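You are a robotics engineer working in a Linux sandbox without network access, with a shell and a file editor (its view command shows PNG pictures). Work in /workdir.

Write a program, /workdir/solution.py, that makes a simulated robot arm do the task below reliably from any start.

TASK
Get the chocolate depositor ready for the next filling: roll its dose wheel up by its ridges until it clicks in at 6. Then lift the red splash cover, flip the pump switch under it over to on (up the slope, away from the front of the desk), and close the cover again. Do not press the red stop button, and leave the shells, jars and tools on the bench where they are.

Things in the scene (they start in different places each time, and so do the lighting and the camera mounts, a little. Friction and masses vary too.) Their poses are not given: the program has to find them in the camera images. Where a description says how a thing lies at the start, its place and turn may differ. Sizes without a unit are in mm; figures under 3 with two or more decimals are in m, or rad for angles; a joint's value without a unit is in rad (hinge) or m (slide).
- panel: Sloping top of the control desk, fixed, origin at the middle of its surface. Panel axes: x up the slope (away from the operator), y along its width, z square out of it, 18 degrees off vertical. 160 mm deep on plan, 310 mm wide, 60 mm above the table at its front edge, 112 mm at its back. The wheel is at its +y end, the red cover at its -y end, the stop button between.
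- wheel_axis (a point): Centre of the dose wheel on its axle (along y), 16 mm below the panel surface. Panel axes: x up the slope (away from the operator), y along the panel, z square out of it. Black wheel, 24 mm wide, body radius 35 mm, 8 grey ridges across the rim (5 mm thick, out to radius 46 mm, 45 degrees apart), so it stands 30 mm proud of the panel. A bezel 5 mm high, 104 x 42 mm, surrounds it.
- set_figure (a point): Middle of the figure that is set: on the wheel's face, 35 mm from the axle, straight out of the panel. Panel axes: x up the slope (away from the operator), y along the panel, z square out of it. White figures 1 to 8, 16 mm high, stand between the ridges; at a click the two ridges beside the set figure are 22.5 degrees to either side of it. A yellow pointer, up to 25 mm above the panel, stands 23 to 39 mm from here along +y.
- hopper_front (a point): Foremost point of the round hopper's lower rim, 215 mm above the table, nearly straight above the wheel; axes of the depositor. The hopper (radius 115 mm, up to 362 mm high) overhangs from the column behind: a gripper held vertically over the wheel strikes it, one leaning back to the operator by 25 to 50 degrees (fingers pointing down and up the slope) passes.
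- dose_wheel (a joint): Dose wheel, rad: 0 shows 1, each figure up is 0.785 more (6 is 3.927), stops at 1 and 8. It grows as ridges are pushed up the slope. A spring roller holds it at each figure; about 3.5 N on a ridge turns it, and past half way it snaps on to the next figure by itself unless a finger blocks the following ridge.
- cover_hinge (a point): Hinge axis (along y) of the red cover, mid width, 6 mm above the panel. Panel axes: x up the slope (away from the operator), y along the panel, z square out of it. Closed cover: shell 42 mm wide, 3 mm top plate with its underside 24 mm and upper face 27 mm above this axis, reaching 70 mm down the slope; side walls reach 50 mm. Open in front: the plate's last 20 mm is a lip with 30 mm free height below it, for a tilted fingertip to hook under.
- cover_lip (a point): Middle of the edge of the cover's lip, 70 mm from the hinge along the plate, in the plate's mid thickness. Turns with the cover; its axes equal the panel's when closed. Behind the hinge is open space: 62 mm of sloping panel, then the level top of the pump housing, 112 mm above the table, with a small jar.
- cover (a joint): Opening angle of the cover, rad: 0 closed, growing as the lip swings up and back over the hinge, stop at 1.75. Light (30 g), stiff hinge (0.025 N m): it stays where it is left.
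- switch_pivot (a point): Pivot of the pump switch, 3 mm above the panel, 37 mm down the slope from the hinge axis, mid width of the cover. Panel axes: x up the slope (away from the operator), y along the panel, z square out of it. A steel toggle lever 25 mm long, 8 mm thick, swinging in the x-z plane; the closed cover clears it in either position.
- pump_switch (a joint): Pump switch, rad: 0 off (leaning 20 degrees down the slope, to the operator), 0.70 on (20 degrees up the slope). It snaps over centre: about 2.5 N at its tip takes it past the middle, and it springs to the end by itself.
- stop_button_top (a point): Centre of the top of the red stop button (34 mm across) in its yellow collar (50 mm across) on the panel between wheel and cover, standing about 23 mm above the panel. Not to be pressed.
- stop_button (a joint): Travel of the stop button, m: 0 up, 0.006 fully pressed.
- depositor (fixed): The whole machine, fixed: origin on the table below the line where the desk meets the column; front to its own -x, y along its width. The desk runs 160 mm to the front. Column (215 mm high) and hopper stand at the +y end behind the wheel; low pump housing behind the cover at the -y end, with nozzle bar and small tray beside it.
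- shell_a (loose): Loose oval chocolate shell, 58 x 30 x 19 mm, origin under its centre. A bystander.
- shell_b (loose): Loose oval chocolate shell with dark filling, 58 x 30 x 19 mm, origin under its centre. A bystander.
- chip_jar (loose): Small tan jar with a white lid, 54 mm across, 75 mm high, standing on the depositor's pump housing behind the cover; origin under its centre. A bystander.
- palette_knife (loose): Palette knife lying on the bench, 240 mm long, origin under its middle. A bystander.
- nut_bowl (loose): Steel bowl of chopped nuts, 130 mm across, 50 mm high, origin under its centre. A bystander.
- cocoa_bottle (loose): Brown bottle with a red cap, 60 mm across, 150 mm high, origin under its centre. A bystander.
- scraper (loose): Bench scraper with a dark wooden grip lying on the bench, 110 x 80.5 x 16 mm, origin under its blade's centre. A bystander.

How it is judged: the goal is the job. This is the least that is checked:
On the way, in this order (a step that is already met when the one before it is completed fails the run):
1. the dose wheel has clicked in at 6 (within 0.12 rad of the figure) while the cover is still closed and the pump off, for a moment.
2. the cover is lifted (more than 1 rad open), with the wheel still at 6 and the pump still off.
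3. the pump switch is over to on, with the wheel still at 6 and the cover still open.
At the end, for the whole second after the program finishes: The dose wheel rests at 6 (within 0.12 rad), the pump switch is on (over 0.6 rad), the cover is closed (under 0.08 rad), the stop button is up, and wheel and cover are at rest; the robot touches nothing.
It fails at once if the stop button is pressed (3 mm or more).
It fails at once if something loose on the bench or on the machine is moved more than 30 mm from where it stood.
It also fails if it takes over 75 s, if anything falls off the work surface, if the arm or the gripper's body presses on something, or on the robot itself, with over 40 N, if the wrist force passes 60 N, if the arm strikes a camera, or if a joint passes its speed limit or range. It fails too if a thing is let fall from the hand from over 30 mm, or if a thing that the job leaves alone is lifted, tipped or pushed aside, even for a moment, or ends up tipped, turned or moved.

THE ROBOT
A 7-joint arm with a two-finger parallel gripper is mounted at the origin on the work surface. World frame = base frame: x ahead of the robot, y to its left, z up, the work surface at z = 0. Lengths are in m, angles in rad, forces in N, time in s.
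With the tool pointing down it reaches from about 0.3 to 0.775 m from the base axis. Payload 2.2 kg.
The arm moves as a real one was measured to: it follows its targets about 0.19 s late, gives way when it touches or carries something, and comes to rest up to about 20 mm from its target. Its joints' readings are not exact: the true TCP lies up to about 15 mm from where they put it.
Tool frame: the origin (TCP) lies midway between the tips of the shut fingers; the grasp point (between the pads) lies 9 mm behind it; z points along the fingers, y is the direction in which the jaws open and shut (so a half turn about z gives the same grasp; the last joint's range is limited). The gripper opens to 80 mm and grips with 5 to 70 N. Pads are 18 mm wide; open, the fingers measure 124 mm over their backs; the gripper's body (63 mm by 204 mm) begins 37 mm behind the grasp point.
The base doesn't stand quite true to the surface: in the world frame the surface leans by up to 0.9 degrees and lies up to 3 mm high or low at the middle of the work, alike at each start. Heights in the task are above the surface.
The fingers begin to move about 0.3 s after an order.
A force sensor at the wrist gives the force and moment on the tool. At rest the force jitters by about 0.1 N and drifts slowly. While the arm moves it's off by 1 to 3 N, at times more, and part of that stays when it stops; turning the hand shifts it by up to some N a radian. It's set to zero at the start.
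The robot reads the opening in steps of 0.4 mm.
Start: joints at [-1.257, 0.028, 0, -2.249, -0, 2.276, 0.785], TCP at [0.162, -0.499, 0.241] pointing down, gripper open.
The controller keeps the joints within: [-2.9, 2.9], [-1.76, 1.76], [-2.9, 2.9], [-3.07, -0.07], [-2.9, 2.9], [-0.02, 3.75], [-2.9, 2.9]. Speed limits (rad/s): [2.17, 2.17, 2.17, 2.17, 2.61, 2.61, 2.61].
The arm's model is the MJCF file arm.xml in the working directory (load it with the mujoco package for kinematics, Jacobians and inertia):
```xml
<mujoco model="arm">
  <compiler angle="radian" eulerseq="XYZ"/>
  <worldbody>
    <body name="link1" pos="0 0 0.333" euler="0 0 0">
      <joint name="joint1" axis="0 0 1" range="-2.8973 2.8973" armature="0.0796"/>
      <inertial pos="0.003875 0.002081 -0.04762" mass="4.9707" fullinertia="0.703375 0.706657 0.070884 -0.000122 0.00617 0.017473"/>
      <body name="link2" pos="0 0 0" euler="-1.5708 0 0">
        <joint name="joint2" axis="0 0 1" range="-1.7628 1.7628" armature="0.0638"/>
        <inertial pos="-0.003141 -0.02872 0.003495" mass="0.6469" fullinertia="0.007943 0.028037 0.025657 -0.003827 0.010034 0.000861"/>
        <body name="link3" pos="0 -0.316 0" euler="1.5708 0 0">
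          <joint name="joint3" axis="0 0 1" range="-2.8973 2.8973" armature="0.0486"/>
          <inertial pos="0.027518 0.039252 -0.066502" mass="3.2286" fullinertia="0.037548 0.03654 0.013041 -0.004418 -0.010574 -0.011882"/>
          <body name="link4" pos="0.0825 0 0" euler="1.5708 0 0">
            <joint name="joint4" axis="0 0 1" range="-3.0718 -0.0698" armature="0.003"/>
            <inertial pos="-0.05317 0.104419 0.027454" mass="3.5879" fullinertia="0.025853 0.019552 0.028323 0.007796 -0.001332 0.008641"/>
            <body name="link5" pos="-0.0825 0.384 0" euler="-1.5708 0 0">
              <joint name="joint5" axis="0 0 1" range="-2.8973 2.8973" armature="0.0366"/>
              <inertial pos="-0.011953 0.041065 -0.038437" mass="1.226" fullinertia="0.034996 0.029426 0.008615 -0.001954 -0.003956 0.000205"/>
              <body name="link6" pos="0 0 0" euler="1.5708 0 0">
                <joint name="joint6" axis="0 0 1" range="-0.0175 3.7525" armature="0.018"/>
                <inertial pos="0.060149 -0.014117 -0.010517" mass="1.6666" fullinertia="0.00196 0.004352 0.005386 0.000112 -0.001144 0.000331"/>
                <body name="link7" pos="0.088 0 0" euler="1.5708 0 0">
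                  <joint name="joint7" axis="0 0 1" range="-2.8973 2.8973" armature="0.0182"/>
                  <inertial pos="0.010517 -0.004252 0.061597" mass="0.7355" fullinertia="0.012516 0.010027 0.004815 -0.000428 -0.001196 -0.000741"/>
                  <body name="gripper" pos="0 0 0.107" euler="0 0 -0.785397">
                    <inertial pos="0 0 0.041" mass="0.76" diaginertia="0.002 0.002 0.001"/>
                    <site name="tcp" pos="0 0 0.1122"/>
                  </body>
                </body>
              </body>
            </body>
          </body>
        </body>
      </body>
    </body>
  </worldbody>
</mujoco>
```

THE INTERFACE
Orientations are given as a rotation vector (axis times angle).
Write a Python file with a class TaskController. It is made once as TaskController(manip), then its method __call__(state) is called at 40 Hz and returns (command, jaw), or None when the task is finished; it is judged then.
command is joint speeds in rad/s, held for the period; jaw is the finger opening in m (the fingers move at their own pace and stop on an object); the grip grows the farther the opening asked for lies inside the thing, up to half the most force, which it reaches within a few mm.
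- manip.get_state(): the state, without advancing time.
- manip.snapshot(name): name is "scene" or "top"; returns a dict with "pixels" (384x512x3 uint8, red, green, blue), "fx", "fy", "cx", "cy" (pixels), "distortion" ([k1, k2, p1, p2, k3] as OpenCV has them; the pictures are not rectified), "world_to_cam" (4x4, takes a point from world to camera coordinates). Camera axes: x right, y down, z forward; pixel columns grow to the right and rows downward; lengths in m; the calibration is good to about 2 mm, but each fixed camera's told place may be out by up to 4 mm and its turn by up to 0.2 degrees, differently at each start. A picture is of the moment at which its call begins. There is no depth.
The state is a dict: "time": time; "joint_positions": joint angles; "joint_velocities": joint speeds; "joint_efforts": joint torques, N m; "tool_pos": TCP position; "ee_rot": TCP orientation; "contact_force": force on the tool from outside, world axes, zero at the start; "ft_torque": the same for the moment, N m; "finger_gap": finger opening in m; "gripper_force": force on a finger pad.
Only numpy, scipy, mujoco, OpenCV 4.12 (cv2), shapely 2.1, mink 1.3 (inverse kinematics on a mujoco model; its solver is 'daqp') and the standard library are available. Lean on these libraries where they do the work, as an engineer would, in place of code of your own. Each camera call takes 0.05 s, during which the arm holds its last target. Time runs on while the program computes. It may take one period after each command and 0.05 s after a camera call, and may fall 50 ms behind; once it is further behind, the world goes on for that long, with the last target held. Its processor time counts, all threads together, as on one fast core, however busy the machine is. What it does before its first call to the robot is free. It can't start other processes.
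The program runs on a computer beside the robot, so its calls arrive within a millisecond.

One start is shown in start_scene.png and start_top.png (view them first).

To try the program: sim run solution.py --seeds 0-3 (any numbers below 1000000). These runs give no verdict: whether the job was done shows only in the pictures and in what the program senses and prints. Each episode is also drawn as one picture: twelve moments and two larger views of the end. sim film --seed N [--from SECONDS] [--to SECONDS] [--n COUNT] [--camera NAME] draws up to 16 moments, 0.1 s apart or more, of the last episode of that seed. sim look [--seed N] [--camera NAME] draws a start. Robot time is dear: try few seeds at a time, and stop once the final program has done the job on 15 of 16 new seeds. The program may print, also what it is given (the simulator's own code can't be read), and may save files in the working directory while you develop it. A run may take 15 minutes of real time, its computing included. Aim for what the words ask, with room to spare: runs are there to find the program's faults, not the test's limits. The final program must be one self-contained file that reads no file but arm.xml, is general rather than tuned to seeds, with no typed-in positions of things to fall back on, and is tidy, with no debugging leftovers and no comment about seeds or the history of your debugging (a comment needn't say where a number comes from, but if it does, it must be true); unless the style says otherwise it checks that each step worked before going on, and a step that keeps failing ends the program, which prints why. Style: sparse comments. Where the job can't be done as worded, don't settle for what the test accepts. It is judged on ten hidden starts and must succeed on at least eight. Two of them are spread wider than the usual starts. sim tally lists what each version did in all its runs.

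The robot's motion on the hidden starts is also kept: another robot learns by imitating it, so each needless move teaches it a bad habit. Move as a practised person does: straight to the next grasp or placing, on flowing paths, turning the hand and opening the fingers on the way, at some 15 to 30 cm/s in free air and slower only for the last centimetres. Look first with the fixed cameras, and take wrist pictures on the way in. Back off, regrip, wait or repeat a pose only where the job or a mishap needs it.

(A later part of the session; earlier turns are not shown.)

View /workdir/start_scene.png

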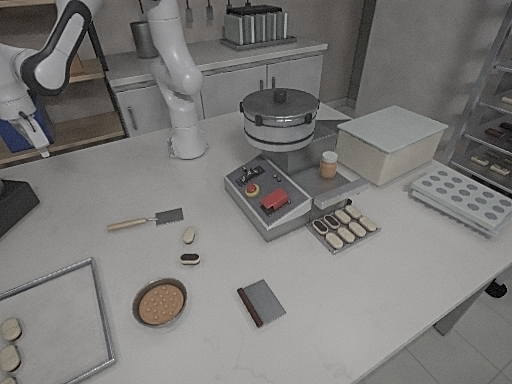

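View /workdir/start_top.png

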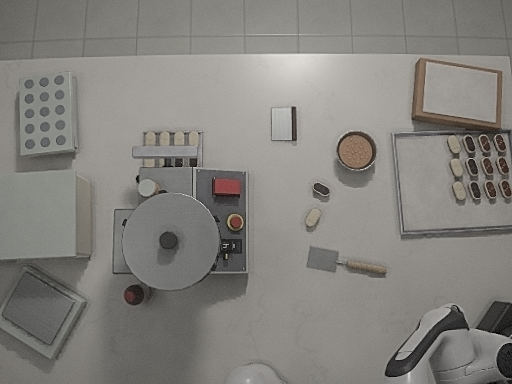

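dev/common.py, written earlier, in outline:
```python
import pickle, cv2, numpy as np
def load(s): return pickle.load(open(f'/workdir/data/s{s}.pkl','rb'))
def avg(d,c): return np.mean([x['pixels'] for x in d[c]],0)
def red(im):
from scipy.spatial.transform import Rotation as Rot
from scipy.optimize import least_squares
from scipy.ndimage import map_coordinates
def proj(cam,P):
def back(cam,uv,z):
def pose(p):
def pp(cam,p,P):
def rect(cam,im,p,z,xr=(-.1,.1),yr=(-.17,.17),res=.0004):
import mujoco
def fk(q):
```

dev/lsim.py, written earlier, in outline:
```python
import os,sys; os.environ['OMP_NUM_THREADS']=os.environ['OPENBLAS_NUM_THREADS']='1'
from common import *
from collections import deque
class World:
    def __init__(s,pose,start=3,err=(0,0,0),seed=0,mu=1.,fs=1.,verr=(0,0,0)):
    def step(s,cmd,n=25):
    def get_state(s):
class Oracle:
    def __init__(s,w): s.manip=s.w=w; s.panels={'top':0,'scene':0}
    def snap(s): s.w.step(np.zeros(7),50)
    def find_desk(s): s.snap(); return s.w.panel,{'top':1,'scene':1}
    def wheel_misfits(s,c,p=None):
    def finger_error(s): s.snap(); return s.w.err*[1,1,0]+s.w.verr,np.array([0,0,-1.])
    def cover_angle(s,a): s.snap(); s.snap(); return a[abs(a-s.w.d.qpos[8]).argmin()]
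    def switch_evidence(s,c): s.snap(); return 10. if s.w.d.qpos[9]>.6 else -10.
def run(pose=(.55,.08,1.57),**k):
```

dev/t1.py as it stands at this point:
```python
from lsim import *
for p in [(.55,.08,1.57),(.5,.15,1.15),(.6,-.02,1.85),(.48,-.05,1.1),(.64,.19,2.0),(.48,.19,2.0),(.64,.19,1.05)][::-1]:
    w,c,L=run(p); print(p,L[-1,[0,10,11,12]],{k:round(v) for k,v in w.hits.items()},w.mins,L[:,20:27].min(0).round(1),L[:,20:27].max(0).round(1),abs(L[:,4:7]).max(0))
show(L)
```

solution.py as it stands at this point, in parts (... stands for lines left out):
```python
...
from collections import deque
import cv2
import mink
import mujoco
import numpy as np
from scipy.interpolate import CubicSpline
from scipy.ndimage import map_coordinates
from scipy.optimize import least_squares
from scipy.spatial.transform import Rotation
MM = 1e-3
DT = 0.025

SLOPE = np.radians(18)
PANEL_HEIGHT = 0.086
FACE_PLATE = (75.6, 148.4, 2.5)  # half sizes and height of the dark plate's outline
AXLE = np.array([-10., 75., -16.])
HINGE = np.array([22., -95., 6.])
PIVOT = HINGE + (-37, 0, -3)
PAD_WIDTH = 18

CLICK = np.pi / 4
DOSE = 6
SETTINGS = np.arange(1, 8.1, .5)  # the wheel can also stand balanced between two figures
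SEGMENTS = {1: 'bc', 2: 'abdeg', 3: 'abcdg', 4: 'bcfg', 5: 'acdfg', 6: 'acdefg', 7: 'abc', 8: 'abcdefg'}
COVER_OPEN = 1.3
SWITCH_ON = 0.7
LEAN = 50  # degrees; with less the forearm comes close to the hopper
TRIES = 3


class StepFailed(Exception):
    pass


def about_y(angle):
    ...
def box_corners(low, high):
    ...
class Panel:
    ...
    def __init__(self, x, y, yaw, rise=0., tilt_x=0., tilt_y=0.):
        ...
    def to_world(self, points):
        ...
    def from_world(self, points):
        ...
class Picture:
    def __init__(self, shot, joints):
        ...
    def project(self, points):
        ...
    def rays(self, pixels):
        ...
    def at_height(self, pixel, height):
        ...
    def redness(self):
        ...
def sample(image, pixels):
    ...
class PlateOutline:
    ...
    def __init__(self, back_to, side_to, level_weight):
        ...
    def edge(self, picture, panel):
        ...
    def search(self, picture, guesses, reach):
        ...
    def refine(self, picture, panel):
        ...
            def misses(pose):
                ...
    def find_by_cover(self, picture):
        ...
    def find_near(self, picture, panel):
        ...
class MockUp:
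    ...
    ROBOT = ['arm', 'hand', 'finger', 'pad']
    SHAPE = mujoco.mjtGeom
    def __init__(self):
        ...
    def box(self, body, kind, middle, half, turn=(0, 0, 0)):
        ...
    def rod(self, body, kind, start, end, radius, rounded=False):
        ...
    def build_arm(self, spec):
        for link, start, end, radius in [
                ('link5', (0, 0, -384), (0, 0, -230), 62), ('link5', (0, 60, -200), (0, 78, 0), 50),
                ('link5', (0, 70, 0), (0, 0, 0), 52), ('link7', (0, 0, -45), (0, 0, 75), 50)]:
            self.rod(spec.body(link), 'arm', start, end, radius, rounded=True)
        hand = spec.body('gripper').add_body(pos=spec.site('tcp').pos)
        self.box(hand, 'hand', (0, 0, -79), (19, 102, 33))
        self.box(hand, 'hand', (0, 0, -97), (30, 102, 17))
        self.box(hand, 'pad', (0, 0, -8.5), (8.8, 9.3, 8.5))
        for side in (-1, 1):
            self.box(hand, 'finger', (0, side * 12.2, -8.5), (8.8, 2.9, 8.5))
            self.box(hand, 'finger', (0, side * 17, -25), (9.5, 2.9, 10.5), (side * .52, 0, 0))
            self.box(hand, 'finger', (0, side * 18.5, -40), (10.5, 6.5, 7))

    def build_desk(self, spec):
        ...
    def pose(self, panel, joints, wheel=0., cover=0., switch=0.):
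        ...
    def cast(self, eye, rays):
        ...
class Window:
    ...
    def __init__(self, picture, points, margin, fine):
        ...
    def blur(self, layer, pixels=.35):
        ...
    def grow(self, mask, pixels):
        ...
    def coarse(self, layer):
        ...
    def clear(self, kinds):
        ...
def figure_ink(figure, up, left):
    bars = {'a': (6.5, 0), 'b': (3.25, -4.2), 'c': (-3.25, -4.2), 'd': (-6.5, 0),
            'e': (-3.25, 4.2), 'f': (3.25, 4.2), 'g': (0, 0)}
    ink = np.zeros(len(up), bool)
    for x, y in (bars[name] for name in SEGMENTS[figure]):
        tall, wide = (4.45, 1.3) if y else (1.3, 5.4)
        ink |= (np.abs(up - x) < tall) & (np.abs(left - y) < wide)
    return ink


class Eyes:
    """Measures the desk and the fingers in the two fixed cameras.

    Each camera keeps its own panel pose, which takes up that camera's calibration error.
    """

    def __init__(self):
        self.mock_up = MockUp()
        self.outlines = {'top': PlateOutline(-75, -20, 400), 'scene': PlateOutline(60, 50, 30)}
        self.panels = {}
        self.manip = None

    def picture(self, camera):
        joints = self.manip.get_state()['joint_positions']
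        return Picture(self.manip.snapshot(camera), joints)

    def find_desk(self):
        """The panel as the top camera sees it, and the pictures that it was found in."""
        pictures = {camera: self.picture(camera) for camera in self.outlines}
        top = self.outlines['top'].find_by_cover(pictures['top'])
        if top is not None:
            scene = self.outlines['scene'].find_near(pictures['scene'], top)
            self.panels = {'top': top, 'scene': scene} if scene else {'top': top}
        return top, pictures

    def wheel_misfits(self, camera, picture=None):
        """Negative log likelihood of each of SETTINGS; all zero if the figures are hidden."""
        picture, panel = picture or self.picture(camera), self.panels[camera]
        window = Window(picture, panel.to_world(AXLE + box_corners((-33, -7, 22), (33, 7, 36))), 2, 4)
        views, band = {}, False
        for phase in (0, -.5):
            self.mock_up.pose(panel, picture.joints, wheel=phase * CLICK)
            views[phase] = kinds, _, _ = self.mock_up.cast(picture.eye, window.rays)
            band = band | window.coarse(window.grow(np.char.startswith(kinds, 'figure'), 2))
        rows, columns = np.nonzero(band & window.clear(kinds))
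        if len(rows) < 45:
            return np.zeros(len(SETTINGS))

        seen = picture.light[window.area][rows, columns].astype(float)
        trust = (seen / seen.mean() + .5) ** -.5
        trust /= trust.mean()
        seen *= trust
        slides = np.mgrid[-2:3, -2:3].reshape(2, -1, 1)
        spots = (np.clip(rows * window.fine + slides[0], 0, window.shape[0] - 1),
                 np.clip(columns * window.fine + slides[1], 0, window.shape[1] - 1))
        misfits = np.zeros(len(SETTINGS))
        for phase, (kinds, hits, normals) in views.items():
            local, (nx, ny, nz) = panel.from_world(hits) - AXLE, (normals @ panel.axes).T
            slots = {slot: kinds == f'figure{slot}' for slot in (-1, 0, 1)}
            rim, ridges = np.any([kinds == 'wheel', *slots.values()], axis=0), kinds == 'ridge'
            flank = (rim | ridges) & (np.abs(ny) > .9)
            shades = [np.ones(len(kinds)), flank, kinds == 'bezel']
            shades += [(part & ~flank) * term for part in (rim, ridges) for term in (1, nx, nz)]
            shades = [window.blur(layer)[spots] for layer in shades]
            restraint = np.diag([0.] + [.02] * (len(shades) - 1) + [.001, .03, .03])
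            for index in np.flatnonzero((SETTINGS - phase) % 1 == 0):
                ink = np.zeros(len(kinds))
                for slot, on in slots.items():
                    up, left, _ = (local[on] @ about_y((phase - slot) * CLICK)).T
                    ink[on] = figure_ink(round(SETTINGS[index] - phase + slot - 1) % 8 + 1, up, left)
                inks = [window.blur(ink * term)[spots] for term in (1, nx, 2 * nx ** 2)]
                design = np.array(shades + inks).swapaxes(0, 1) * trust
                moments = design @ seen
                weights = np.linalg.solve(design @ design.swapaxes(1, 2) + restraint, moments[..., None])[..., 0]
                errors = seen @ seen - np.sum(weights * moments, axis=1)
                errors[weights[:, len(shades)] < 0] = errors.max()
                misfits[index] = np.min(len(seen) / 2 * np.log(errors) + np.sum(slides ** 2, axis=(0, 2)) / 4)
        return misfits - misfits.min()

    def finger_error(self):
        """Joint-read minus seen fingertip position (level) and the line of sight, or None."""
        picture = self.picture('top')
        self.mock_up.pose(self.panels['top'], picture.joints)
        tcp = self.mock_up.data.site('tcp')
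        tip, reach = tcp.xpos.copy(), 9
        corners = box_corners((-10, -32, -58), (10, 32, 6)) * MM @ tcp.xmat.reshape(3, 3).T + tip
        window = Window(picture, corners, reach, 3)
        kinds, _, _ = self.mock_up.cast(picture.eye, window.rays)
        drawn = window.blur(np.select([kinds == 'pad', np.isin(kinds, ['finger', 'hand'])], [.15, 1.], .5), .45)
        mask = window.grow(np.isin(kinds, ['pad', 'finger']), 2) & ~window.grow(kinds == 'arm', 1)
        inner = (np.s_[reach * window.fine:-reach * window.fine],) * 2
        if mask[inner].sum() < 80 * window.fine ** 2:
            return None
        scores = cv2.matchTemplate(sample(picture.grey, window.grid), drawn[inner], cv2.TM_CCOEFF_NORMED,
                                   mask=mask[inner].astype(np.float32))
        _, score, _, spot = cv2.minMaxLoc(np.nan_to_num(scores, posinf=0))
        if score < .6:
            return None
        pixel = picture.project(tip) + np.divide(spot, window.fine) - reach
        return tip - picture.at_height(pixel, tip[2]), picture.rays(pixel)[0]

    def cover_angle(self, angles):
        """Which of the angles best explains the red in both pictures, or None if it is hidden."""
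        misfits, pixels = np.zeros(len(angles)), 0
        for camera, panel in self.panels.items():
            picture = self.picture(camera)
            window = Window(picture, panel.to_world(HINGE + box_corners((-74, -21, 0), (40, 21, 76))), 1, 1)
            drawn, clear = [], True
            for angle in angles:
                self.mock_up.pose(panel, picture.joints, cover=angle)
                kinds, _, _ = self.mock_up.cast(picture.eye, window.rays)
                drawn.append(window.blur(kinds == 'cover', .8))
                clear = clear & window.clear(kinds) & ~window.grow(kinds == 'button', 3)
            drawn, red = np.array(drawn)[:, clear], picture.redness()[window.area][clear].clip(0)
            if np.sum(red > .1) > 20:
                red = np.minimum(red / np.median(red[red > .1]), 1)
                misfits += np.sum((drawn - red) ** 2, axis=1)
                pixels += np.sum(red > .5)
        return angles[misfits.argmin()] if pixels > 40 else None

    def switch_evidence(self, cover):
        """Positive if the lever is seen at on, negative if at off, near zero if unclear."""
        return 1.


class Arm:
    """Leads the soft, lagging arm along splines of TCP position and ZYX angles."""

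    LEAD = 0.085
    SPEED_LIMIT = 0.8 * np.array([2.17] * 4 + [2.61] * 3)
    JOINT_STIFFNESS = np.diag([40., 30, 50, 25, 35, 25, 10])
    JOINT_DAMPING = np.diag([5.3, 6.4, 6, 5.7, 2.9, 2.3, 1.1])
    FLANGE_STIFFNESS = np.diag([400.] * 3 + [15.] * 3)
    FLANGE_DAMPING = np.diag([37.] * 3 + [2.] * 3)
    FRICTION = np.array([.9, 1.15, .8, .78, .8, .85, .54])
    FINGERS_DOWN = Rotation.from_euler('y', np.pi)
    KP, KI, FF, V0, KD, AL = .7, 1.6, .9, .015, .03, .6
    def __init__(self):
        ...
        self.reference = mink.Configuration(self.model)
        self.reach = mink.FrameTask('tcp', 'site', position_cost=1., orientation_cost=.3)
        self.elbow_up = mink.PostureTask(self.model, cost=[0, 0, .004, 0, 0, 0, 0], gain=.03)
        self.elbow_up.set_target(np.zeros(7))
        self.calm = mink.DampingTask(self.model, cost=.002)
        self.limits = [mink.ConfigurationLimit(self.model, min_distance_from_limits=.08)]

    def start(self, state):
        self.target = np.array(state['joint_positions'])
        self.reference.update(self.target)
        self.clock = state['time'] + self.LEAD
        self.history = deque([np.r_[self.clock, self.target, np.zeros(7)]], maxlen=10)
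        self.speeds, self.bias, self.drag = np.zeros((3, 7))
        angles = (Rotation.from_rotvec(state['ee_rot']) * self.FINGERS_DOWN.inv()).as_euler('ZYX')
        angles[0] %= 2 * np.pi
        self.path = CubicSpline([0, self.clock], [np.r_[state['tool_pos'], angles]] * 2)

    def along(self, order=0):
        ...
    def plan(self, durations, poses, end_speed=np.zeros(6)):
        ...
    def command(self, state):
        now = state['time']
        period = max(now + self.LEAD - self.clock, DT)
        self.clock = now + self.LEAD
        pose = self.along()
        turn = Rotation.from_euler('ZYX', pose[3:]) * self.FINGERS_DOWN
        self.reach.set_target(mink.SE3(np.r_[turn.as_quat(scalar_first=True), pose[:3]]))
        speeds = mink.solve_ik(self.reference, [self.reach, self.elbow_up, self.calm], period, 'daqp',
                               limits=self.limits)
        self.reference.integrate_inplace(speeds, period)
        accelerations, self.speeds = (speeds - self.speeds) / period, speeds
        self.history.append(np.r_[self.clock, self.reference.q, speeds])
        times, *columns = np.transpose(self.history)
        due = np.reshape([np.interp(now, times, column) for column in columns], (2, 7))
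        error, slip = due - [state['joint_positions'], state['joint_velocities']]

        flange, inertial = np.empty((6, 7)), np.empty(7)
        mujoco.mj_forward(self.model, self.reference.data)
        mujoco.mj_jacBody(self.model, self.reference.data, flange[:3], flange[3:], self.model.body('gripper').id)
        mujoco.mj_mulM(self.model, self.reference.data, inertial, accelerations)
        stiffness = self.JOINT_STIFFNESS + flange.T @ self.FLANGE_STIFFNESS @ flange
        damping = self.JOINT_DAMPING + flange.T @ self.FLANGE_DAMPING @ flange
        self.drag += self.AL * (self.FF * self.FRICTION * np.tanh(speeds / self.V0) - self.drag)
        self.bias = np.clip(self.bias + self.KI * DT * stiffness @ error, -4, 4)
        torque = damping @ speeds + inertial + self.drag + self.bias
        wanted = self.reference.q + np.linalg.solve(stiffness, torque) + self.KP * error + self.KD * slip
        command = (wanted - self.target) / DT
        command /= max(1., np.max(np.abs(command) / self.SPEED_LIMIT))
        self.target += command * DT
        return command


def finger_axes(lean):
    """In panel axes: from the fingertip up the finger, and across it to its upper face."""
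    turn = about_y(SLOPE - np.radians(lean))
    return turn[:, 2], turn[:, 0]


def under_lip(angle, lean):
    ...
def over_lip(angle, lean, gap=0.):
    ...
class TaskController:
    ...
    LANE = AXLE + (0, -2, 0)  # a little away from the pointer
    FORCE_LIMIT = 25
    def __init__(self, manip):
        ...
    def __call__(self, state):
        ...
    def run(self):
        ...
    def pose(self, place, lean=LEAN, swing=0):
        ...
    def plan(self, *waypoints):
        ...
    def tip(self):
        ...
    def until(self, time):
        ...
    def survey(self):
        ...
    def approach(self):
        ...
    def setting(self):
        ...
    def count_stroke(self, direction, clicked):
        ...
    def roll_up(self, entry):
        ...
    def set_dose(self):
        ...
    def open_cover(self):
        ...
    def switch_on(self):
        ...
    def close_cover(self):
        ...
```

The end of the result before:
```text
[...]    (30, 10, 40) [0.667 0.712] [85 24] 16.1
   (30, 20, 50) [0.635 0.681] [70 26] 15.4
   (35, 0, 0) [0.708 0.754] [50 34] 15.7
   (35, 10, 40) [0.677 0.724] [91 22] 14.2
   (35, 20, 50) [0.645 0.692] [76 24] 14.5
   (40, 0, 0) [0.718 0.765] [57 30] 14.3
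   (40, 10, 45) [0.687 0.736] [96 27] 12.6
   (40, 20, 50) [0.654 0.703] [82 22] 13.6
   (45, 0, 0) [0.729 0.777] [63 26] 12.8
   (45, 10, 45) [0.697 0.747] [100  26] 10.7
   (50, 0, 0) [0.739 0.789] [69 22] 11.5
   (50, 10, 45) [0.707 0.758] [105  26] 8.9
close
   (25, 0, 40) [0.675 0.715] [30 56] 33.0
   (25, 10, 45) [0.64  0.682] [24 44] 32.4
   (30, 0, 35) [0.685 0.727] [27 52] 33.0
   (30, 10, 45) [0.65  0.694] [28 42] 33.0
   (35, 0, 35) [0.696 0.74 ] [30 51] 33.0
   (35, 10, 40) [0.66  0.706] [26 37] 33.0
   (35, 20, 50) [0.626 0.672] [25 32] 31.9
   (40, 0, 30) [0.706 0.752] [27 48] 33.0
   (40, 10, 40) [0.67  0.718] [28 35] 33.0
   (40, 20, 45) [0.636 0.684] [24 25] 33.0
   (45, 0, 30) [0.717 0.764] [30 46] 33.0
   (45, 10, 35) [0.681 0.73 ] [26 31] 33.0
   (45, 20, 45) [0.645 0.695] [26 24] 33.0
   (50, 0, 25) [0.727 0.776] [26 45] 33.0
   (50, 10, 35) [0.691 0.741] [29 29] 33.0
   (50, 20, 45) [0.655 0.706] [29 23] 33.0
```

```bash
cd /workdir; python - <<'E'
s=open('solution.py').read()
s=s.replace("PAD_WIDTH = 18\n","FINGERTIP = (9, 15, 0)  # half sizes of the shut fingers' end\n").replace("LEAN = 50  # degrees; with less the forearm comes close to the hopper\n","")
s=s.replace('''splines of TCP position and ZYX angles."""''','''splines of TCP position and Attitude angles."""''')
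s=s.replace('''    def start(self, state):
''','''    def start(self, state, yaw):
        self.heading = Rotation.from_euler('z', yaw)
''').replace('''        angles = (Rotation.from_rotvec(state['ee_rot']) * self.FINGERS_DOWN.inv()).as_euler('ZYX')
        angles[0] %= 2 * np.pi
''','''        angles = (self.heading.inv() * Rotation.from_rotvec(state['ee_rot']) * self.FINGERS_DOWN).as_euler('YXZ')
''').replace("turn = Rotation.from_euler('ZYX', pose[3:])","turn = self.heading * Rotation.from_euler('YXZ', pose[3:])")
a=s.index("def finger_axes")
s=s[:a]+'''class Attitude:
    """How the hand is held, in degrees: leant back to the operator, rolled to +y, spun about the fingers.

    The methods give poses (TCP place, angles) that put a part of the fingertip at a place.
    """

    def __init__(self, lean, roll=0., spin=0.):
        self.angles = np.radians([-lean, -roll, spin])
        self.axes = about_y(SLOPE) @ Rotation.from_euler('YXZ', self.angles).as_matrix()
        self.slant = np.pi / 2 + SLOPE - np.radians(lean)  # cover angle at which it lies along the fingers
        corners = box_corners(np.negative(FINGERTIP), FINGERTIP) @ self.axes.T
        self.corner = corners[np.argmax(corners @ about_y(self.slant)[:, 2])] * (1, 0, 1)

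    def edge_at(self, place):
        return np.r_[place - FINGERTIP[0] * self.axes[:, 0], self.angles]

    def heel_at(self, place):
        return np.r_[place + self.corner, self.angles]

    def under_lip(self, angle, shift=(0, 0, 0)):
        lip = HINGE + about_y(angle) @ (-70, 0, 24) + shift
        return np.r_[lip + about_y(max(angle, self.slant)) @ (11, 0, 0) - self.corner, self.angles]

    def over_lip(self, angle, gap=0., shift=(0, 0, 0)):
        lip = HINGE + about_y(angle) @ (-70, -4, 27 + gap) + shift
        return self.heel_at(lip + about_y(min(angle, self.slant)) @ (12, 0, 0))

    def wrist_distance(self, panel, pose):
        """Least distance from shoulder to wrist in this pose; the straight arm spans 0.719."""
        axis = panel.axes @ self.axes[:, 2]
        point = panel.to_world(pose[:3]) + .219 * axis - (0, 0, .333)
        return np.hypot(point @ axis, np.linalg.norm(np.cross(point, axis)) - .088)


class TaskController:
    """Each step is a generator that is advanced once a period. Waypoints are (seconds, pose)."""

    LANE = AXLE + (0, -2, 0)  # a little away from the pointer
    FORCE_LIMIT = 25

    def __init__(self, manip):
        self.eyes = Eyes()
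        self.arm = Arm()
        self.manip = self.eyes.manip = manip
        self.rolling = Attitude(50)  # with less lean the forearm comes close to the hopper
        self.error = np.zeros(3)  # joint-read minus true fingertip position
        self.forces = deque(maxlen=12)
        self.steps = self.run()

    def __call__(self, state):
        self.state = state
        self.forces.append(np.array(state['contact_force']))
        try:
            next(self.steps)
        except StopIteration:
            return None
        except StepFailed as failure:
            print(f'Stopped: {failure}.')
            return None
        return self.arm.command(self.manip.get_state()), 0.

    def run(self):
        yield from self.survey()
        yield from self.land()
        yield from self.set_dose()
        yield from self.open_cover()
        yield from self.switch_on()
        yield from self.close_cover()
        print('Done: dose at 6, pump on, cover closed.')

    def for_arm(self, pose):
        return np.r_[self.panel.to_world(pose[:3]) + self.error, pose[3:]]

    def plan(self, *waypoints):
        durations, poses = zip(*waypoints)
        return self.arm.plan(durations, [self.for_arm(pose) for pose in poses])

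    def at_wheel(self, *waypoints):
        """Waypoints of the fingertip's leading edge from (seconds, x, z) about the axle."""
        return [(seconds, self.rolling.edge_at(self.LANE + (x, 0, z))) for seconds, x, z in waypoints]

    def edge(self):
        across = Rotation.from_rotvec(self.state['ee_rot']).apply([-FINGERTIP[0] * MM, 0, 0])
        return self.panel.from_world(self.state['tool_pos'] + across - self.error)

    def until(self, time):
        """Follows the plan up to `time`; returns the places passed and the forces met, in panel axes."""
        start, felt = np.median(self.forces, axis=0), []
        while not felt or self.arm.clock < time - DT / 2:
            yield
            force = np.median(list(self.forces)[-3:], axis=0) - start
            if np.linalg.norm(force) > self.FORCE_LIMIT:
                raise StepFailed('the hand ran into something')
            felt.append([self.edge(), force @ self.panel.axes])
        return np.swapaxes(felt, 0, 1)

    def survey(self):
        for _ in range(TRIES):
            self.panel, pictures = self.eyes.find_desk()
            if self.panel:
                break
        else:
            raise StepFailed('the control desk is not to be seen')
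        self.choose_attitudes()
        self.arm.start(self.manip.get_state(), self.panel.yaw)
        shown = Attitude(57).edge_at(self.LANE + (-115, 0, 80))
        way = np.linalg.norm(self.panel.to_world(shown[:3]) - self.state['tool_pos'])
        times = self.plan((.5 + way / .3, shown), *self.at_wheel((.9, -55, 58)))
        self.doubt = np.where(SETTINGS < DOSE, 0., 30.)
        for camera in self.eyes.panels:
            yield
            self.doubt += self.eyes.wheel_misfits(camera, pictures[camera])
        yield from self.until(times[0])

    def choose_attitudes(self):
        """Where the cover is far out, the hand rolls to the robot's side and spins clear of the hopper."""
        easy = np.array([(48, 0, 5), (38, 0, 5), (42, 0, 30)])
        far = np.array([(36, 20, 24), (25, 12, 10), (35, 15, 45)])
        trial = Attitude(*easy[0])
        need = np.clip((trial.wrist_distance(self.panel, trial.under_lip(0, (-12, 0, 0))) - .665) / .1, 0, 1.15)
        self.lifting, self.flipping, self.closing = (Attitude(*row) for row in easy + need * (far - easy))

    def land(self):
        """Corrects the joint readings: sideways by the top camera, in height by landing on the panel."""
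        for _ in range(2 * TRIES):
            sighted = self.eyes.finger_error()
            if sighted:
                break
            yield from self.until(self.arm.clock + .2)
        else:
            raise StepFailed('the fingers are not to be seen')
        self.error, sight = sighted
        landing = self.for_arm(self.rolling.heel_at((-76, self.LANE[1], 0)))
        sink, speed = np.r_[sight, 0, 0, 0], .025
        above, = self.arm.plan([.95], [landing - .016 * sink], speed * sink)
        yield from self.until(above)
        below, = self.arm.plan([.036 / speed], [landing + .02 * sink], speed * sink)
        normal = self.panel.axes[:, 2]
        while (self.forces[-1] - np.median(self.forces, axis=0)) @ normal < 2.5:
            if self.arm.clock > below:
                raise StepFailed('the fingers did not meet the panel')
            yield
        self.error = self.error + sight * ((self.state['tool_pos'] - landing[:3]) @ normal) / (sight @ normal)

    def setting(self):
        """The likeliest setting of the wheel, and by how much it beats the next."""
        best, second = np.argsort(self.doubt)[:2]
        return SETTINGS[best], self.doubt[second] - self.doubt[best]

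    def count_stroke(self, direction, clicked):
        doubt = np.full(len(SETTINGS), 30.)
        for setting, cost in zip(SETTINGS, self.doubt - self.doubt.min()):
            outcomes = {0: 12, 1: 0, 2: 14} if clicked else {0: 0, 1: 0, 2: 14}
            if setting % 1:
                outcomes = {-.5: 6, .5: 0, 1.5: 0}
            for clicks, surprise in outcomes.items():
                index = np.abs(SETTINGS - setting - direction * clicks).argmin()
                doubt[index] = min(doubt[index], cost + surprise)
        self.doubt = doubt

    def roll_up(self, entry):
        """One click up; ends above the wheel on the way back."""
        times = self.plan(*entry, *self.at_wheel((.3, -13, 38), (.3, -2, 41.5), (.22, 7, 45), (.2, 6, 52),
                                                 (.22, -9, 56), (.3, -28, 45)))
        yield from self.until(times[len(entry) - 1])
        places, forces = yield from self.until(times[-2])
        x, _, z = (places - AXLE).T
        self.count_stroke(1, np.any((x > 0) & (z < 47)) and forces[:, 0].min() < -1.5)

    def set_dose(self):
        entry = self.at_wheel((.3, -43, 33), (.25, -25, 35))
        again = self.at_wheel((.25, -27, 44), (.22, -23.5, 36))
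        for _ in range(TRIES + 1):
            while True:
                yield from self.roll_up(entry)
                entry = again
                setting, lead = self.setting()
                if setting >= DOSE or lead < 5:
                    break
            times = self.plan((.35, self.rolling.edge_at(self.LANE + (-50, -8, 62))),
                              (.5, self.rolling.edge_at((-95, 0, 48))), (.7, self.lifting.under_lip(0, (-30, 0, 0))))
            yield from self.until(times[0] + .2)
            for camera in self.eyes.panels:
                self.doubt += self.eyes.wheel_misfits(camera)
                yield
            setting, lead = self.setting()
            if setting == DOSE and lead > 4:
                return
            entry = self.at_wheel((1., -55, 50), (.4, -27, 44), (.22, -23.5, 36))
        raise StepFailed('the dose wheel will not go to 6')

    def open_cover(self):
        hand, self.cover = self.lifting, 0.
        lift = [(.24, hand.under_lip(angle)) for angle in np.linspace(self.cover, COVER_OPEN, 6)[1:-1]]
        times = self.plan((.85, hand.under_lip(self.cover, (-26, 0, 0))), (.45, hand.under_lip(self.cover, (-2, 0, 0))),
                          *lift, (.4, hand.under_lip(COVER_OPEN)))
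        yield from self.until(times[-1])
        times = self.plan((.5, hand.under_lip(COVER_OPEN, (-45, 0, -12))),
                          (.5, self.flipping.edge_at(PIVOT + (-27, 0, 26))),
                          (.3, self.flipping.edge_at(PIVOT + (-21, 0, 18))))
        yield from self.until(times[0] + .2)
        self.cover = self.eyes.cover_angle(np.arange(0, 1.8, .1)) or 1.3

    def switch_on(self):
        hand = self.flipping
        times = self.plan(*[(seconds, hand.edge_at(PIVOT + (x, 0, z)))
                            for seconds, x, z in [(.45, -21, 19), (.4, -7, 18), (.4, 3, 19)]])
        yield from self.until(times[-1])
        times = self.plan((.45, hand.edge_at(PIVOT + (-8, 0, 45))), (.6, self.closing.over_lip(self.cover, 9, (-48, 0, 16))))
        yield from self.until(times[0] + .15)
        self.eyes.switch_evidence(self.cover)

    def close_cover(self):
        hand = self.closing
        pull = [hand.over_lip(angle) for angle in np.linspace(self.cover, 0, 6)[1:-1]]
        times = self.plan((.35, hand.over_lip(self.cover, 9, (-48, 0, 16))), (.4, hand.over_lip(self.cover, 9, (-12, 0, 22))),
                          (.35, hand.over_lip(self.cover, 9)), (.45, pull[0]), *[(.25, pose) for pose in pull[1:]],
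                          (.55, hand.over_lip(0, -2)))
        yield from self.until(times[-1] + .1)
        times = self.plan((.8, hand.over_lip(0, 45, (-30, 0, 0))))
        yield from self.until(times[-1] + .1)
        self.eyes.cover_angle(np.r_[0:.25:.05, .4:1.8:.3])
'''
open('solution.py','w').write(s)
E
cd dev; sed -i 's/(.64,.19,1.05)\]/(.64,.19,1.05),(.62,-.03,1.95),(.65,-.06,2.05),(.45,.2,1.0)]/; s/{k:round(v) for k,v in w.hits.items()}/{k:round(v) for k,v in w.hits.items() if k[0]!="finger" or k[1] in ("pointer","bezel")}/' t1.py; python t1.py
```

```text
Stopped: the dose wheel will not go to 6.
(0.45, 0.2, 1.0) [16.775   3.0156 -0.     -0.0022] {('pad', 'ridge'): 74} {('btn', 'hand'): (28, 3.7), ('hop', 'hand'): (37, 5.3), ('hop', 'arm'): (54, 5.2), ('btn', 'arm'): (98, 3.7)} [-1.4 -0.5  0.  -3.   0.   2.1 -0.3] [-0.8  0.9  1.4 -2.2  2.9  3.2  1.1] [226.3574 138.3636 156.727 ]
Stopped: the hand ran into something.
(0.65, -0.06, 2.05) [10.775   6.011   0.     -0.0022] {('pad', 'panel'): 107, ('finger', 'bezel'): 15, ('pad', 'bezel'): 10, ('pad', 'wheel'): 12, ('pad', 'ridge'): 54, ('arm', 'hopper'): 160} {('hop', 'arm'): (0, 10.8), ('btn', 'hand'): (24, 4.5), ('btn', 'arm'): (87, 4.5), ('hop', 'hand'): (46, 5.3)} [-1.3  0.   0.  -2.2 -0.   1.   0.8] [-0.4  1.4  0.4 -0.3  0.5  2.3  1.5] [378.0203 146.0734 355.9515]
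Stopped: the hand ran into something.
(0.62, -0.03, 1.95) [13.925   6.0166  1.3175 -0.0022] {('pad', 'panel'): 10, ('pad', 'ridge'): 80, ('pad', 'wheel'): 7, ('arm', 'hopper'): 32} {('btn', 'hand'): (19, 11.4), ('hop', 'arm'): (0, 13.9), ('hop', 'hand'): (37, 12.7), ('btn', 'arm'): (89, 8.8)} [-1.3  0.  -0.  -2.2  0.   1.2  0.8] [-0.2  1.2  0.1 -0.8  0.8  2.3  1.5] [ 8.2184 14.0388  7.9174]
Done: dose at 6, pump on, cover closed.
(0.64, 0.19, 1.05) [19.5     5.9941 -0.0001  0.7021] {('pad', 'panel'): 18, ('pad', 'ridge'): 80, ('pad', 'wheel'): 13, ('pad', 'lever'): 5} {('btn', 'hand'): (25, 7.6), ('hop', 'arm'): (33, 16.9), ('hop', 'hand'): (33, 13.1), ('btn', 'arm'): (88, 7.6)} [-1.3 -0.1 -0.  -2.7  0.   2.2  0.8] [ 0.3  0.7  0.1 -1.6  1.9  2.6  2. ] [6.7038 5.1492 3.6146]
Done: dose at 6, pump on, cover closed.
(0.48, 0.19, 2.0) [19.275   5.997   0.0001  0.7021] {('pad', 'panel'): 18, ('pad', 'ridge'): 84, ('pad', 'wheel'): 8, ('pad', 'lever'): 4} {('btn', 'hand'): (26, 5.6), ('hop', 'arm'): (38, 5.9), ('hop', 'hand'): (33, 16.5), ('btn', 'arm'): (88, 5.6)} [-1.3  0.  -0.  -2.3 -0.   1.7  0.8] [ 0.2  0.8  0.1 -1.6  0.9  2.3  1.6] [6.3071 5.2841 4.0419]
Stopped: the hand ran into something.
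(0.64, 0.19, 2.0) [14.425   6.0126  1.3196 -0.0022] {('pad', 'panel'): 14, ('pad', 'ridge'): 77, ('pad', 'wheel'): 7, ('arm', 'hopper'): 31} {('btn', 'hand'): (19, 12.0), ('hop', 'arm'): (0, 14.4), ('hop', 'hand'): (36, 13.2), ('btn', 'arm'): (88, 5.9)} [-1.3  0.  -0.  -2.3  0.   1.5  0.8] [ 0.2  1.1  0.1 -1.   0.9  2.3  1.6] [ 6.322   9.5223 10.894 ]
Done: dose at 6, pump on, cover closed.
(0.48, -0.05, 1.1) [18.6     5.9968  0.      0.7021] {('pad', 'panel'): 18, ('pad', 'ridge'): 57, ('pad', 'wheel'): 10, ('pad', 'lever'): 4} {('btn', 'hand'): (26, 8.4), ('hop', 'arm'): (40, 5.2), ('hop', 'hand'): (33, 15.8), ('btn', 'arm'): (89, 8.4)} [-1.3  0.  -0.  -2.7  0.   2.   0.8] [-0.3  0.5  0.1 -2.1  1.4  2.3  1.6] [5.8583 4.9823 3.6982]
Done: dose at 6, pump on, cover closed.
(0.6, -0.02, 1.85) [18.975   6.0171  0.0001  0.7021] {('pad', 'panel'): 14, ('pad', 'ridge'): 82, ('pad', 'wheel'): 7, ('pad', 'lever'): 4} {('btn', 'hand'): (24, 11.3), ('hop', 'arm'): (7, 14.6), ('hop', 'hand'): (32, 12.7), ('btn', 'arm'): (88, 5.3)} [-1.3  0.  -0.  -2.2  0.   1.4  0.8] [-0.1  1.1  0.1 -1.1  0.8  2.3  1.5] [6.7326 8.8721 3.8181]
Done: dose at 6, pump on, cover closed.
(0.5, 0.15, 1.15) [19.175   5.9968 -0.0001  0.7021] {('pad', 'panel'): 14, ('pad', 'ridge'): 76, ('pad', 'wheel'): 14, ('pad', 'lever'): 5} {('btn', 'hand'): (25, 5.5), ('hop', 'arm'): (40, 16.6), ('hop', 'hand'): (33, 12.8), ('btn', 'arm'): (88, 7.3)} [-1.3 -0.1 -0.  -2.8  0.   2.1  0.8] [ 0.2  0.5  0.1 -2.1  1.9  2.5  1.7] [7.001  4.9906 3.4651]
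Done: dose at 6, pump on, cover closed.
(0.55, 0.08, 1.57) [19.025   5.9913 -0.0001  0.7021] {('pad', 'panel'): 18, ('pad', 'ridge'): 82, ('pad', 'wheel'): 9, ('pad', 'lever'): 4} {('btn', 'hand'): (26, 5.4), ('hop', 'arm'): (38, 9.1), ('hop', 'hand'): (33, 16.2), ('btn', 'arm'): (88, 5.4)} [-1.3  0.  -0.  -2.3  0.   1.9  0.8] [-0.   0.8  0.1 -1.6  1.1  2.3  1.7] [6.5361 5.0552 3.9493]
```

```bash
cd /workdir/dev; cat > ov.py <<'E'
from common import *
import os,sys; os.chdir('/workdir'); sys.path.insert(0,'.'); import solution as S
log,pics=pickle.load(open('data/explore.pkl','rb')); mu=S.MockUp(); P=S.Panel(*pickle.load(open('dev/poses.pkl','rb'))[0]['top']); T=[]
for c in (1,2):
  for i in (1,3,8,9):
    st=pics[i][0]; pic=S.Picture(pics[i][c],st['joint_positions']); mu.pose(P,pic.joints)
    u=pic.project(mu.data.body('link5').xpos).astype(int)-[80,60 if c==1 else 70]; u=u.clip(0,[352,224])
    g=np.stack(np.meshgrid(u[0]+(np.arange(480)-1)/3,u[1]+(np.arange(480)-1)/3),-1); k=mu.cast(pic.eye,pic.rays(g))[0].reshape(480,480)
    im=cv2.resize(pics[i][c]['pixels'][u[1]:u[1]+160,u[0]:u[0]+160,::-1],None,fx=3,fy=3,interpolation=cv2.INTER_CUBIC)
    for kk,col in ((S.MockUp.ROBOT,(0,255,0)),(['hopper'],(0,0,255))): cv2.drawContours(im,cv2.findContours(np.isin(k,kk).astype('uint8'),1,1)[0],-1,col,1)
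    T.append(im)
cv2.imwrite('/tmp/a.png',np.vstack([np.hstack(T[:4]),np.hstack(T[4:])]))
E
python ov.py
```

View /tmp/a.png

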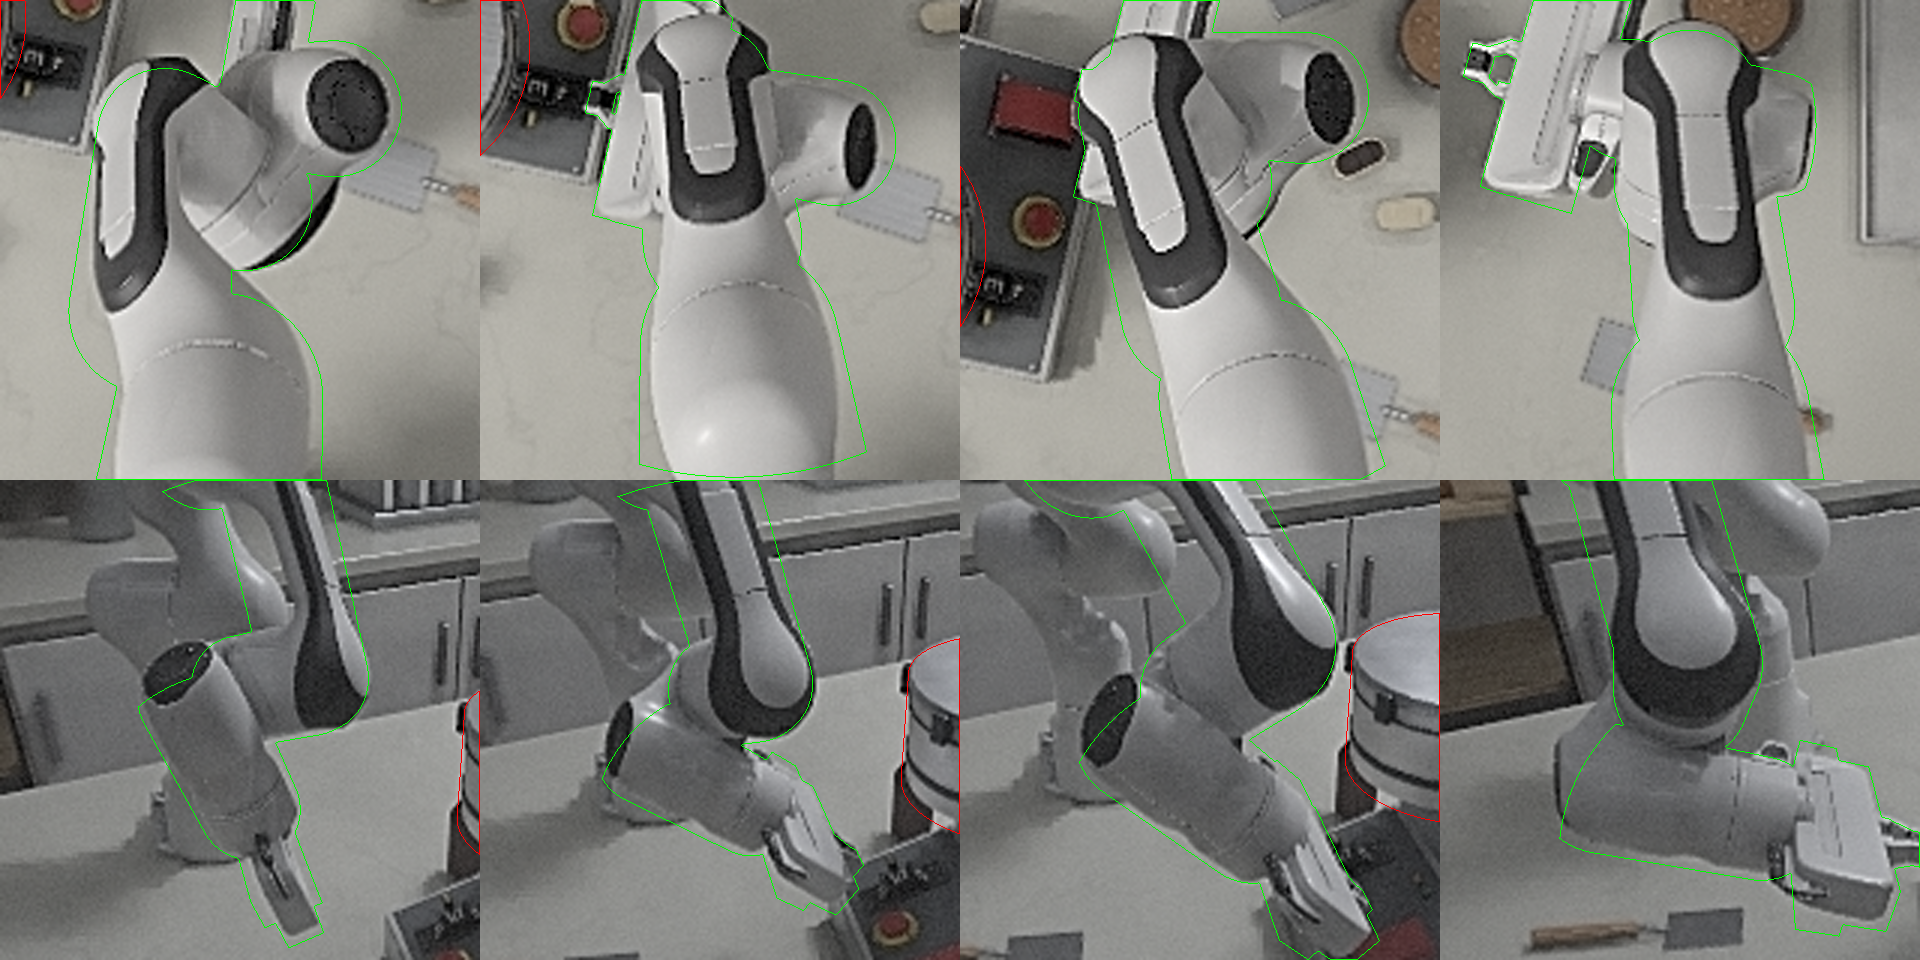

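```bash
cd /workdir; python - <<'E'
s=open('solution.py').read()
s=s.replace("""('link5', (0, 0, -384), (0, 0, -230), 62), ('link5', (0, 60, -200), (0, 78, 0), 50),
                ('link5', (0, 70, 0), (0, 0, 0), 52), ('link7', (0, 0, -45), (0, 0, 75), 50)]""","""('link5', (0, 0, -384), (0, 0, -230), 60), ('link5', (0, 55, -200), (0, 88, -20), 40),
                ('link5', (0, 76, 0), (0, 0, 0), 54), ('link7', (0, 0, -40), (0, 0, 75), 48)]""")
open('solution.py','w').write(s)
E
cd dev; cat > opt.py <<'E'
from lsim import *
from multiprocessing import Pool
mu=S.MockUp(); m,d=mu.model,mu.data; K=list(mu.kinds); rob=[i for i,k in enumerate(K) if k in('arm','hand')]; hop,btn,pan=[K.index(k) for k in('hopper','button','panel')]
FD=Rot.from_euler('y',np.pi).as_matrix()
def ik(P,pose,q,q3):
    R=Rot.from_euler('z',P.yaw).as_matrix()@Rot.from_euler('YXZ',pose[3:]).as_matrix()@FD; p=P.to_world(pose[:3]); q=q.copy(); q[2]=q3; J=np.zeros((6,10)); fr=[0,1,3,4,5,6]
    for i in range(40):
        mu.pose(P,q); e=np.r_[p-d.site_xpos[0],cv2.Rodrigues(R@d.site_xmat[0].reshape(3,3).T)[0].ravel()]
        if abs(e).max()<1e-6: break
        mujoco.mj_jacSite(m,d,J[:3],J[3:],0); A=J[:,fr]; dq=np.linalg.solve(A.T@A+1e-5*np.eye(6),A.T@e); q[fr]+=dq/max(1,abs(dq).max()/.3); q[3]=min(q[3],-.6)
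    return q,np.linalg.norm(e)
PH=dict(wheel=((50,0,0),lambda h:[h.edge_at(S.AXLE+(9,-2,50)),h.edge_at(S.AXLE+(-115,0,80)),h.heel_at((-76,73,0))]),
 lift=((48,0,5),lambda h:[h.under_lip(0,(-26,0,0)),h.under_lip(.4),h.under_lip(1.3)]),
 flip=((40,0,5),lambda h:[h.edge_at(S.PIVOT+(5,0,18)),h.edge_at(S.PIVOT+(-27,0,20))]),
 close=((44,0,30),lambda h:[h.over_lip(1.3,9),h.over_lip(1.3,9,(-12,0,22)),h.over_lip(0)]))
def measure(P,name,x):
    h=S.Attitude(*x[:3]); q=np.array([-.3,.5,0,-2,1.1,2.1,1.3]); o=[]
    for pose in PH[name][1](h):
        q,e=ik(P,pose,q,np.radians(x[3])); D_=lambda gs,g:min(mujoco.mj_geomDistance(m,d,i,g,.1,None) or .1 for i in gs)*1e3
        o.append([D_(rob[:4],hop),D_(rob[4:],hop),D_(rob[4:],btn),np.degrees(-q[3]),np.degrees(q[3]+3.07),np.degrees(2.9-abs(q[4])),np.degrees(3.75-q[5]),-e*1e3])
    return np.min(o,0)
def solve(a):
    P=S.Panel(*a); out=[]
    for name,(nom,_) in PH.items():
        w=np.array([1,1,1,.3]) if name!='wheel' else np.array([1,2,1,.3])
        f=lambda x:np.r_[(x-np.r_[nom,0])*w*.15,np.maximum([25,25,22,60,10,25,25,0]-measure(P,name,x),0)]
        r=least_squares(f,np.r_[nom,0]+.01,diff_step=None,x_scale=10,max_nfev=30,ftol=1e-3,jac=lambda x:np.array([(f(x+e*.2)-f(x-e*.2))/.4 for e in np.eye(4)]).T); out.append((name,r.x.round().astype(int),measure(P,name,r.x).round().astype(int)[:6]))
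    return out
if __name__=='__main__':
  G=[(r,0,np.radians(y)) for r in (.46,.5,.56,.62,.66) for y in (35,45,60,90,105,115,125)]
  with Pool(4) as p:
    for a,o in zip(G,p.map(solve,G)): print(a[0],round(np.degrees(a[2])),' | '.join(f'{x} {c}' for n,x,c in o))
E
time python opt.py
```

```text
0.46 35 [ 64 -14  13  -3] [ 83  64  22 159   7  55] | [48  0  5  0] [ 73  34  52 141  31  65] | [40  0  5  0] [ 65  67  28 140  33  70] | [44  0 30  0] [ 45  38  47 138  34  70]
0.46 45 [59 -5  1  0] [ 76  63  23 160   9  58] | [48  0  5  0] [ 72  34  52 138  36  78] | [40  0  5  0] [ 64  67  28 136  37  82] | [44  0 30  0] [ 45  38  47 135  38  82]
0.46 60 [50  0  0  0] [ 41  49  35 157  16  75] | [48  0  5  0] [ 72  34  52 130  45  93] | [40  0  5  0] [ 63  67  28 130  45  96] | [44  0 30  0] [ 45  38  47 130  45  96]
0.46 90 [50  0  0  0] [ 41  49  35 133  31 112] | [48  0  5  0] [ 73  34  52 109  59 114] | [40  0  5  0] [ 65  67  28 115  59 118] | [44  0 30  0] [ 46  38  47 115  57 116]
0.46 105 [50  0  0  0] [ 43  49  35 118  40 125] | [48  0  5  0] [ 73  34  52  99  66 122] | [40  0  5  0] [ 67  67  28 107  65 126] | [44  0 30  0] [ 47  38  47 107  62 123]
0.46 115 [50  0  0  0] [ 44  49  35 107  46 133] | [48  0  5  0] [ 71  34  52  92  70 127] | [40  0  5  0] [ 65  67  28 102  69 131] | [44  0 30  0] [ 48  38  47 102  65 128]
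0.46 125 [50  0  0  0] [ 47  49  35  97  53 140] | [48  0  5  0] [ 55  34  52  86  73 132] | [40  0  5  0] [ 65  67  28  98  72 136] | [44  0 30  0] [ 50  38  47  99  67 133]
0.5 35 [46 -4  2 -6] [ 25  44  30 152   8  44] | [48  0  5  0] [ 72  34  52 134  37  65] | [40  0  5  0] [ 62  67  28 133  40  72] | [44  0 30  0] [ 45  38  47 131  40  72]
0.5 45 [50  0  0  0] [ 41  49  35 154  11  53] | [48  0  5  0] [ 72  34  52 131  43  78] | [40  0  5  0] [ 60  67  28 130  44  84] | [44  0 30  0] [ 45  38  47 128  45  83]
0.5 60 [50  0  0  0] [ 40  49  35 151  22  76] | [48  0  5  0] [ 71  34  52 123  52  94] | [40  0  5  0] [ 60  67  28 123  52  99] | [44  0 30  0] [ 45  38  47 122  52  98]
0.5 90 [50  0  0  0] [ 40  49  35 126  38 112] | [48  0  5  0] [ 72  34  52 101  67 115] | [40  0  5  0] [ 63  67  28 106  68 119] | [44  0 30  0] [ 45  38  47 106  66 117]
0.5 105 [50  0  0  0] [ 41  49  35 110  47 125] | [48  0  5  0] [ 73  34  52  88  75 123] | [40  0  5  0] [ 58  67  28  97  75 127] | [44  0 30  0] [ 46  38  47  97  71 124]
0.5 115 [50  0  0  0] [ 43  49  35  99  54 132] | [48  0  5  0] [ 53  34  52  80  80 128] | [40  0  5  0] [ 56  67  28  91  79 132] | [44  0 30  0] [ 47  38  47  92  74 128]
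0.5 125 [50  0  0  0] [ 43  49  35  86  61 139] | [48  0  5  0] [ 32  34  52  72  84 132] | [40  0  5  0] [ 55  67  28  86  83 136] | [44  0 30  0] [ 49  38  47  87  77 133]
0.56 35 [50  0  0  0] [ 41  49  35 143  16  38] | [48  0  5  0] [ 70  34  52 124  47  67] | [40  0  5  0] [ 54  67  28 123  50  77] | [44  0 30  0] [ 43  38  47 120  51  76]
0.56 45 [50  0  0  0] [ 39  49  35 144  20  55] | [48  0  5  0] [ 69  34  52 120  53  80] | [40  0  5  0] [ 53  67  28 119  54  89] | [44  0 30  0] [ 43  38  47 116  55  87]
0.56 60 [50  0  0  0] [ 38  49  35 142  30  78] | [48  0  5  0] [ 69  34  52 112  63  96] | [40  0  5  0] [ 53  67  28 112  63 102] | [44  0 30  0] [ 44  38  47 110  64 100]
0.56 90 [50  0  0  0] [ 38  49  35 116  48 112] | [48  0  5  0] [ 71  34  52  85  82 116] | [40  0  5  0] [ 53  67  28  91  82 121] | [44  0 30  0] [ 45  38  47  91  80 118]
0.56 105 [50  0  0  0] [ 39  49  35  97  59 125] | [48  0  5  0] [ 55  34  52  68  92 123] | [40  0  5  0] [ 44  67  28  80  91 128] | [44  0 30  0] [ 45  38  47  80  87 125]
0.56 115 [50  0  0  0] [ 40  49  35  83  66 132] | [47  2  5  2] [ 25  32  48  60  95 128] | [40  0  5  0] [ 40  67  28  72  97 133] | [44  0 30  0] [ 46  38  47  72  91 129]
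0.56 125 [50  0  0  0] [ 37  49  35  66  75 138] | [45  7  6 29] [ 25  25  39  60  91 147] | [40  0  5  0] [ 27  67  28  64 103 137] | [44  0 30  0] [ 43  38  47  65  94 133]
0.62 35 [50  0  0  0] [ 38  49  35 132  26  41] | [48  0  5  0] [ 66  34  52 112  57  70] | [40  0  5  0] [ 47  67  28 112  60  83] | [44  0 30  0] [ 41  38  47 108  62  81]
0.62 45 [50  0  0  0] [ 37  49  35 133  30  58] | [48  0  5  0] [ 65  34  52 108  64  83] | [40  0  5  0] [ 47  67  28 108  65  94] | [44  0 30  0] [ 41  38  47 104  67  91]
0.62 60 [50  0  0  0] [ 37  49  35 131  39  80] | [48  0  5  0] [65 34 52 99 75 99] | [40  0  5  0] [ 47  67  28  99  76 107] | [44  0 30  0] [ 42  38  47  96  77 104]
0.62 90 [50  0  0  0] [ 37  49  35 104  60 113] | [48  0  5  0] [ 68  34  52  65 100 117] | [40  0  5  0] [ 40  67  28  72 100 123] | [44  0 30  0] [ 45  38  47  72  98 120]
0.62 105 [50  0  0  0] [ 38  49  35  82  72 124] | [48  0  5  0] [ 35  34  52  34 114 124] | [39  3  5  2] [ 25  65  23  60 109 130] | [43  2 30  1] [ 37  36  44  60 104 126]
0.62 115 [50  0  0  0] [ 38  49  35  62  81 131] | [46 16 10 16] [ 23  25  21  57  96 128] | [39  8 -6  2] [ 18  45  20  59 108 130] | [47 10 30 11] [ 25  27  29  60 100 128]
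0.62 125 [45 11 -1 -5] [ 25  42  45  59  79 128] | [43 18 13 42] [  8  28  19  48  97 155] | [54 25 51 67] [ 24  94  21  59 105 153] | [ 23  -3  30 -17] [ 21  25  59  58 103 135]
0.66 35 [50  0  0  0] [ 37  49  35 125  33  44] | [48  0  5  0] [ 62  34  52 104  65  73] | [40  0  5  0] [ 44  67  28 104  68  88] | [44  0 30  0] [38 38 47 99 69 85]
0.66 45 [50  0  0  0] [ 37  49  35 126  36  60] | [48  0  5  0] [62 34 52 99 72 86] | [40  0  5  0] [44 67 28 99 74 98] | [44  0 30  0] [39 38 47 94 75 95]
0.66 60 [50  0  0  0] [ 37  49  35 124  46  83] | [48  0  5  0] [ 62  34  52  89  85 101] | [40  0  5  0] [ 45  67  28  89  85 110] | [44  0 30  0] [ 40  38  47  86  87 107]
0.66 90 [50  0  0  0] [ 37  49  35  95  68 113] | [45  7  5  3] [ 42  25  39  60 104 118] | [39  3  5  1] [ 28  65  24  60 112 125] | [43  3 30  1] [ 35  36  43  60 109 121]
0.66 105 [50  0  0  0] [ 37  49  35  69  81 125] | [47 17 13  9] [ 21  32  18  52 102 119] | [ 46  14 -22  37] [ 25  30  21  59 109 151] | [52 14 29 28] [ 23  25  20  56 104 133]
0.66 115 [47  7 -1  3] [ 25  44  42  60  82 128] | [72 24 23 30] [ 17  62 -20  34 115 122] | [34 14 -3 -1] [ -1  40  11  52 113 127] | [49 17 32  4] [ 12  24  17  46 108 118]
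0.66 125 [ 44  23  -3 -10] [ 25  42  54  59  79 114] | [21 15 22 11] [-29  26  38  47 100 146] | [ 33  20 -26 -15] [ -6  12  12  55 110 112] | [ 38  17  31 -32] [ -4  16  21  47 107  98]

real	0m15.489s
user	0m44.562s
sys	0m0.213s
```

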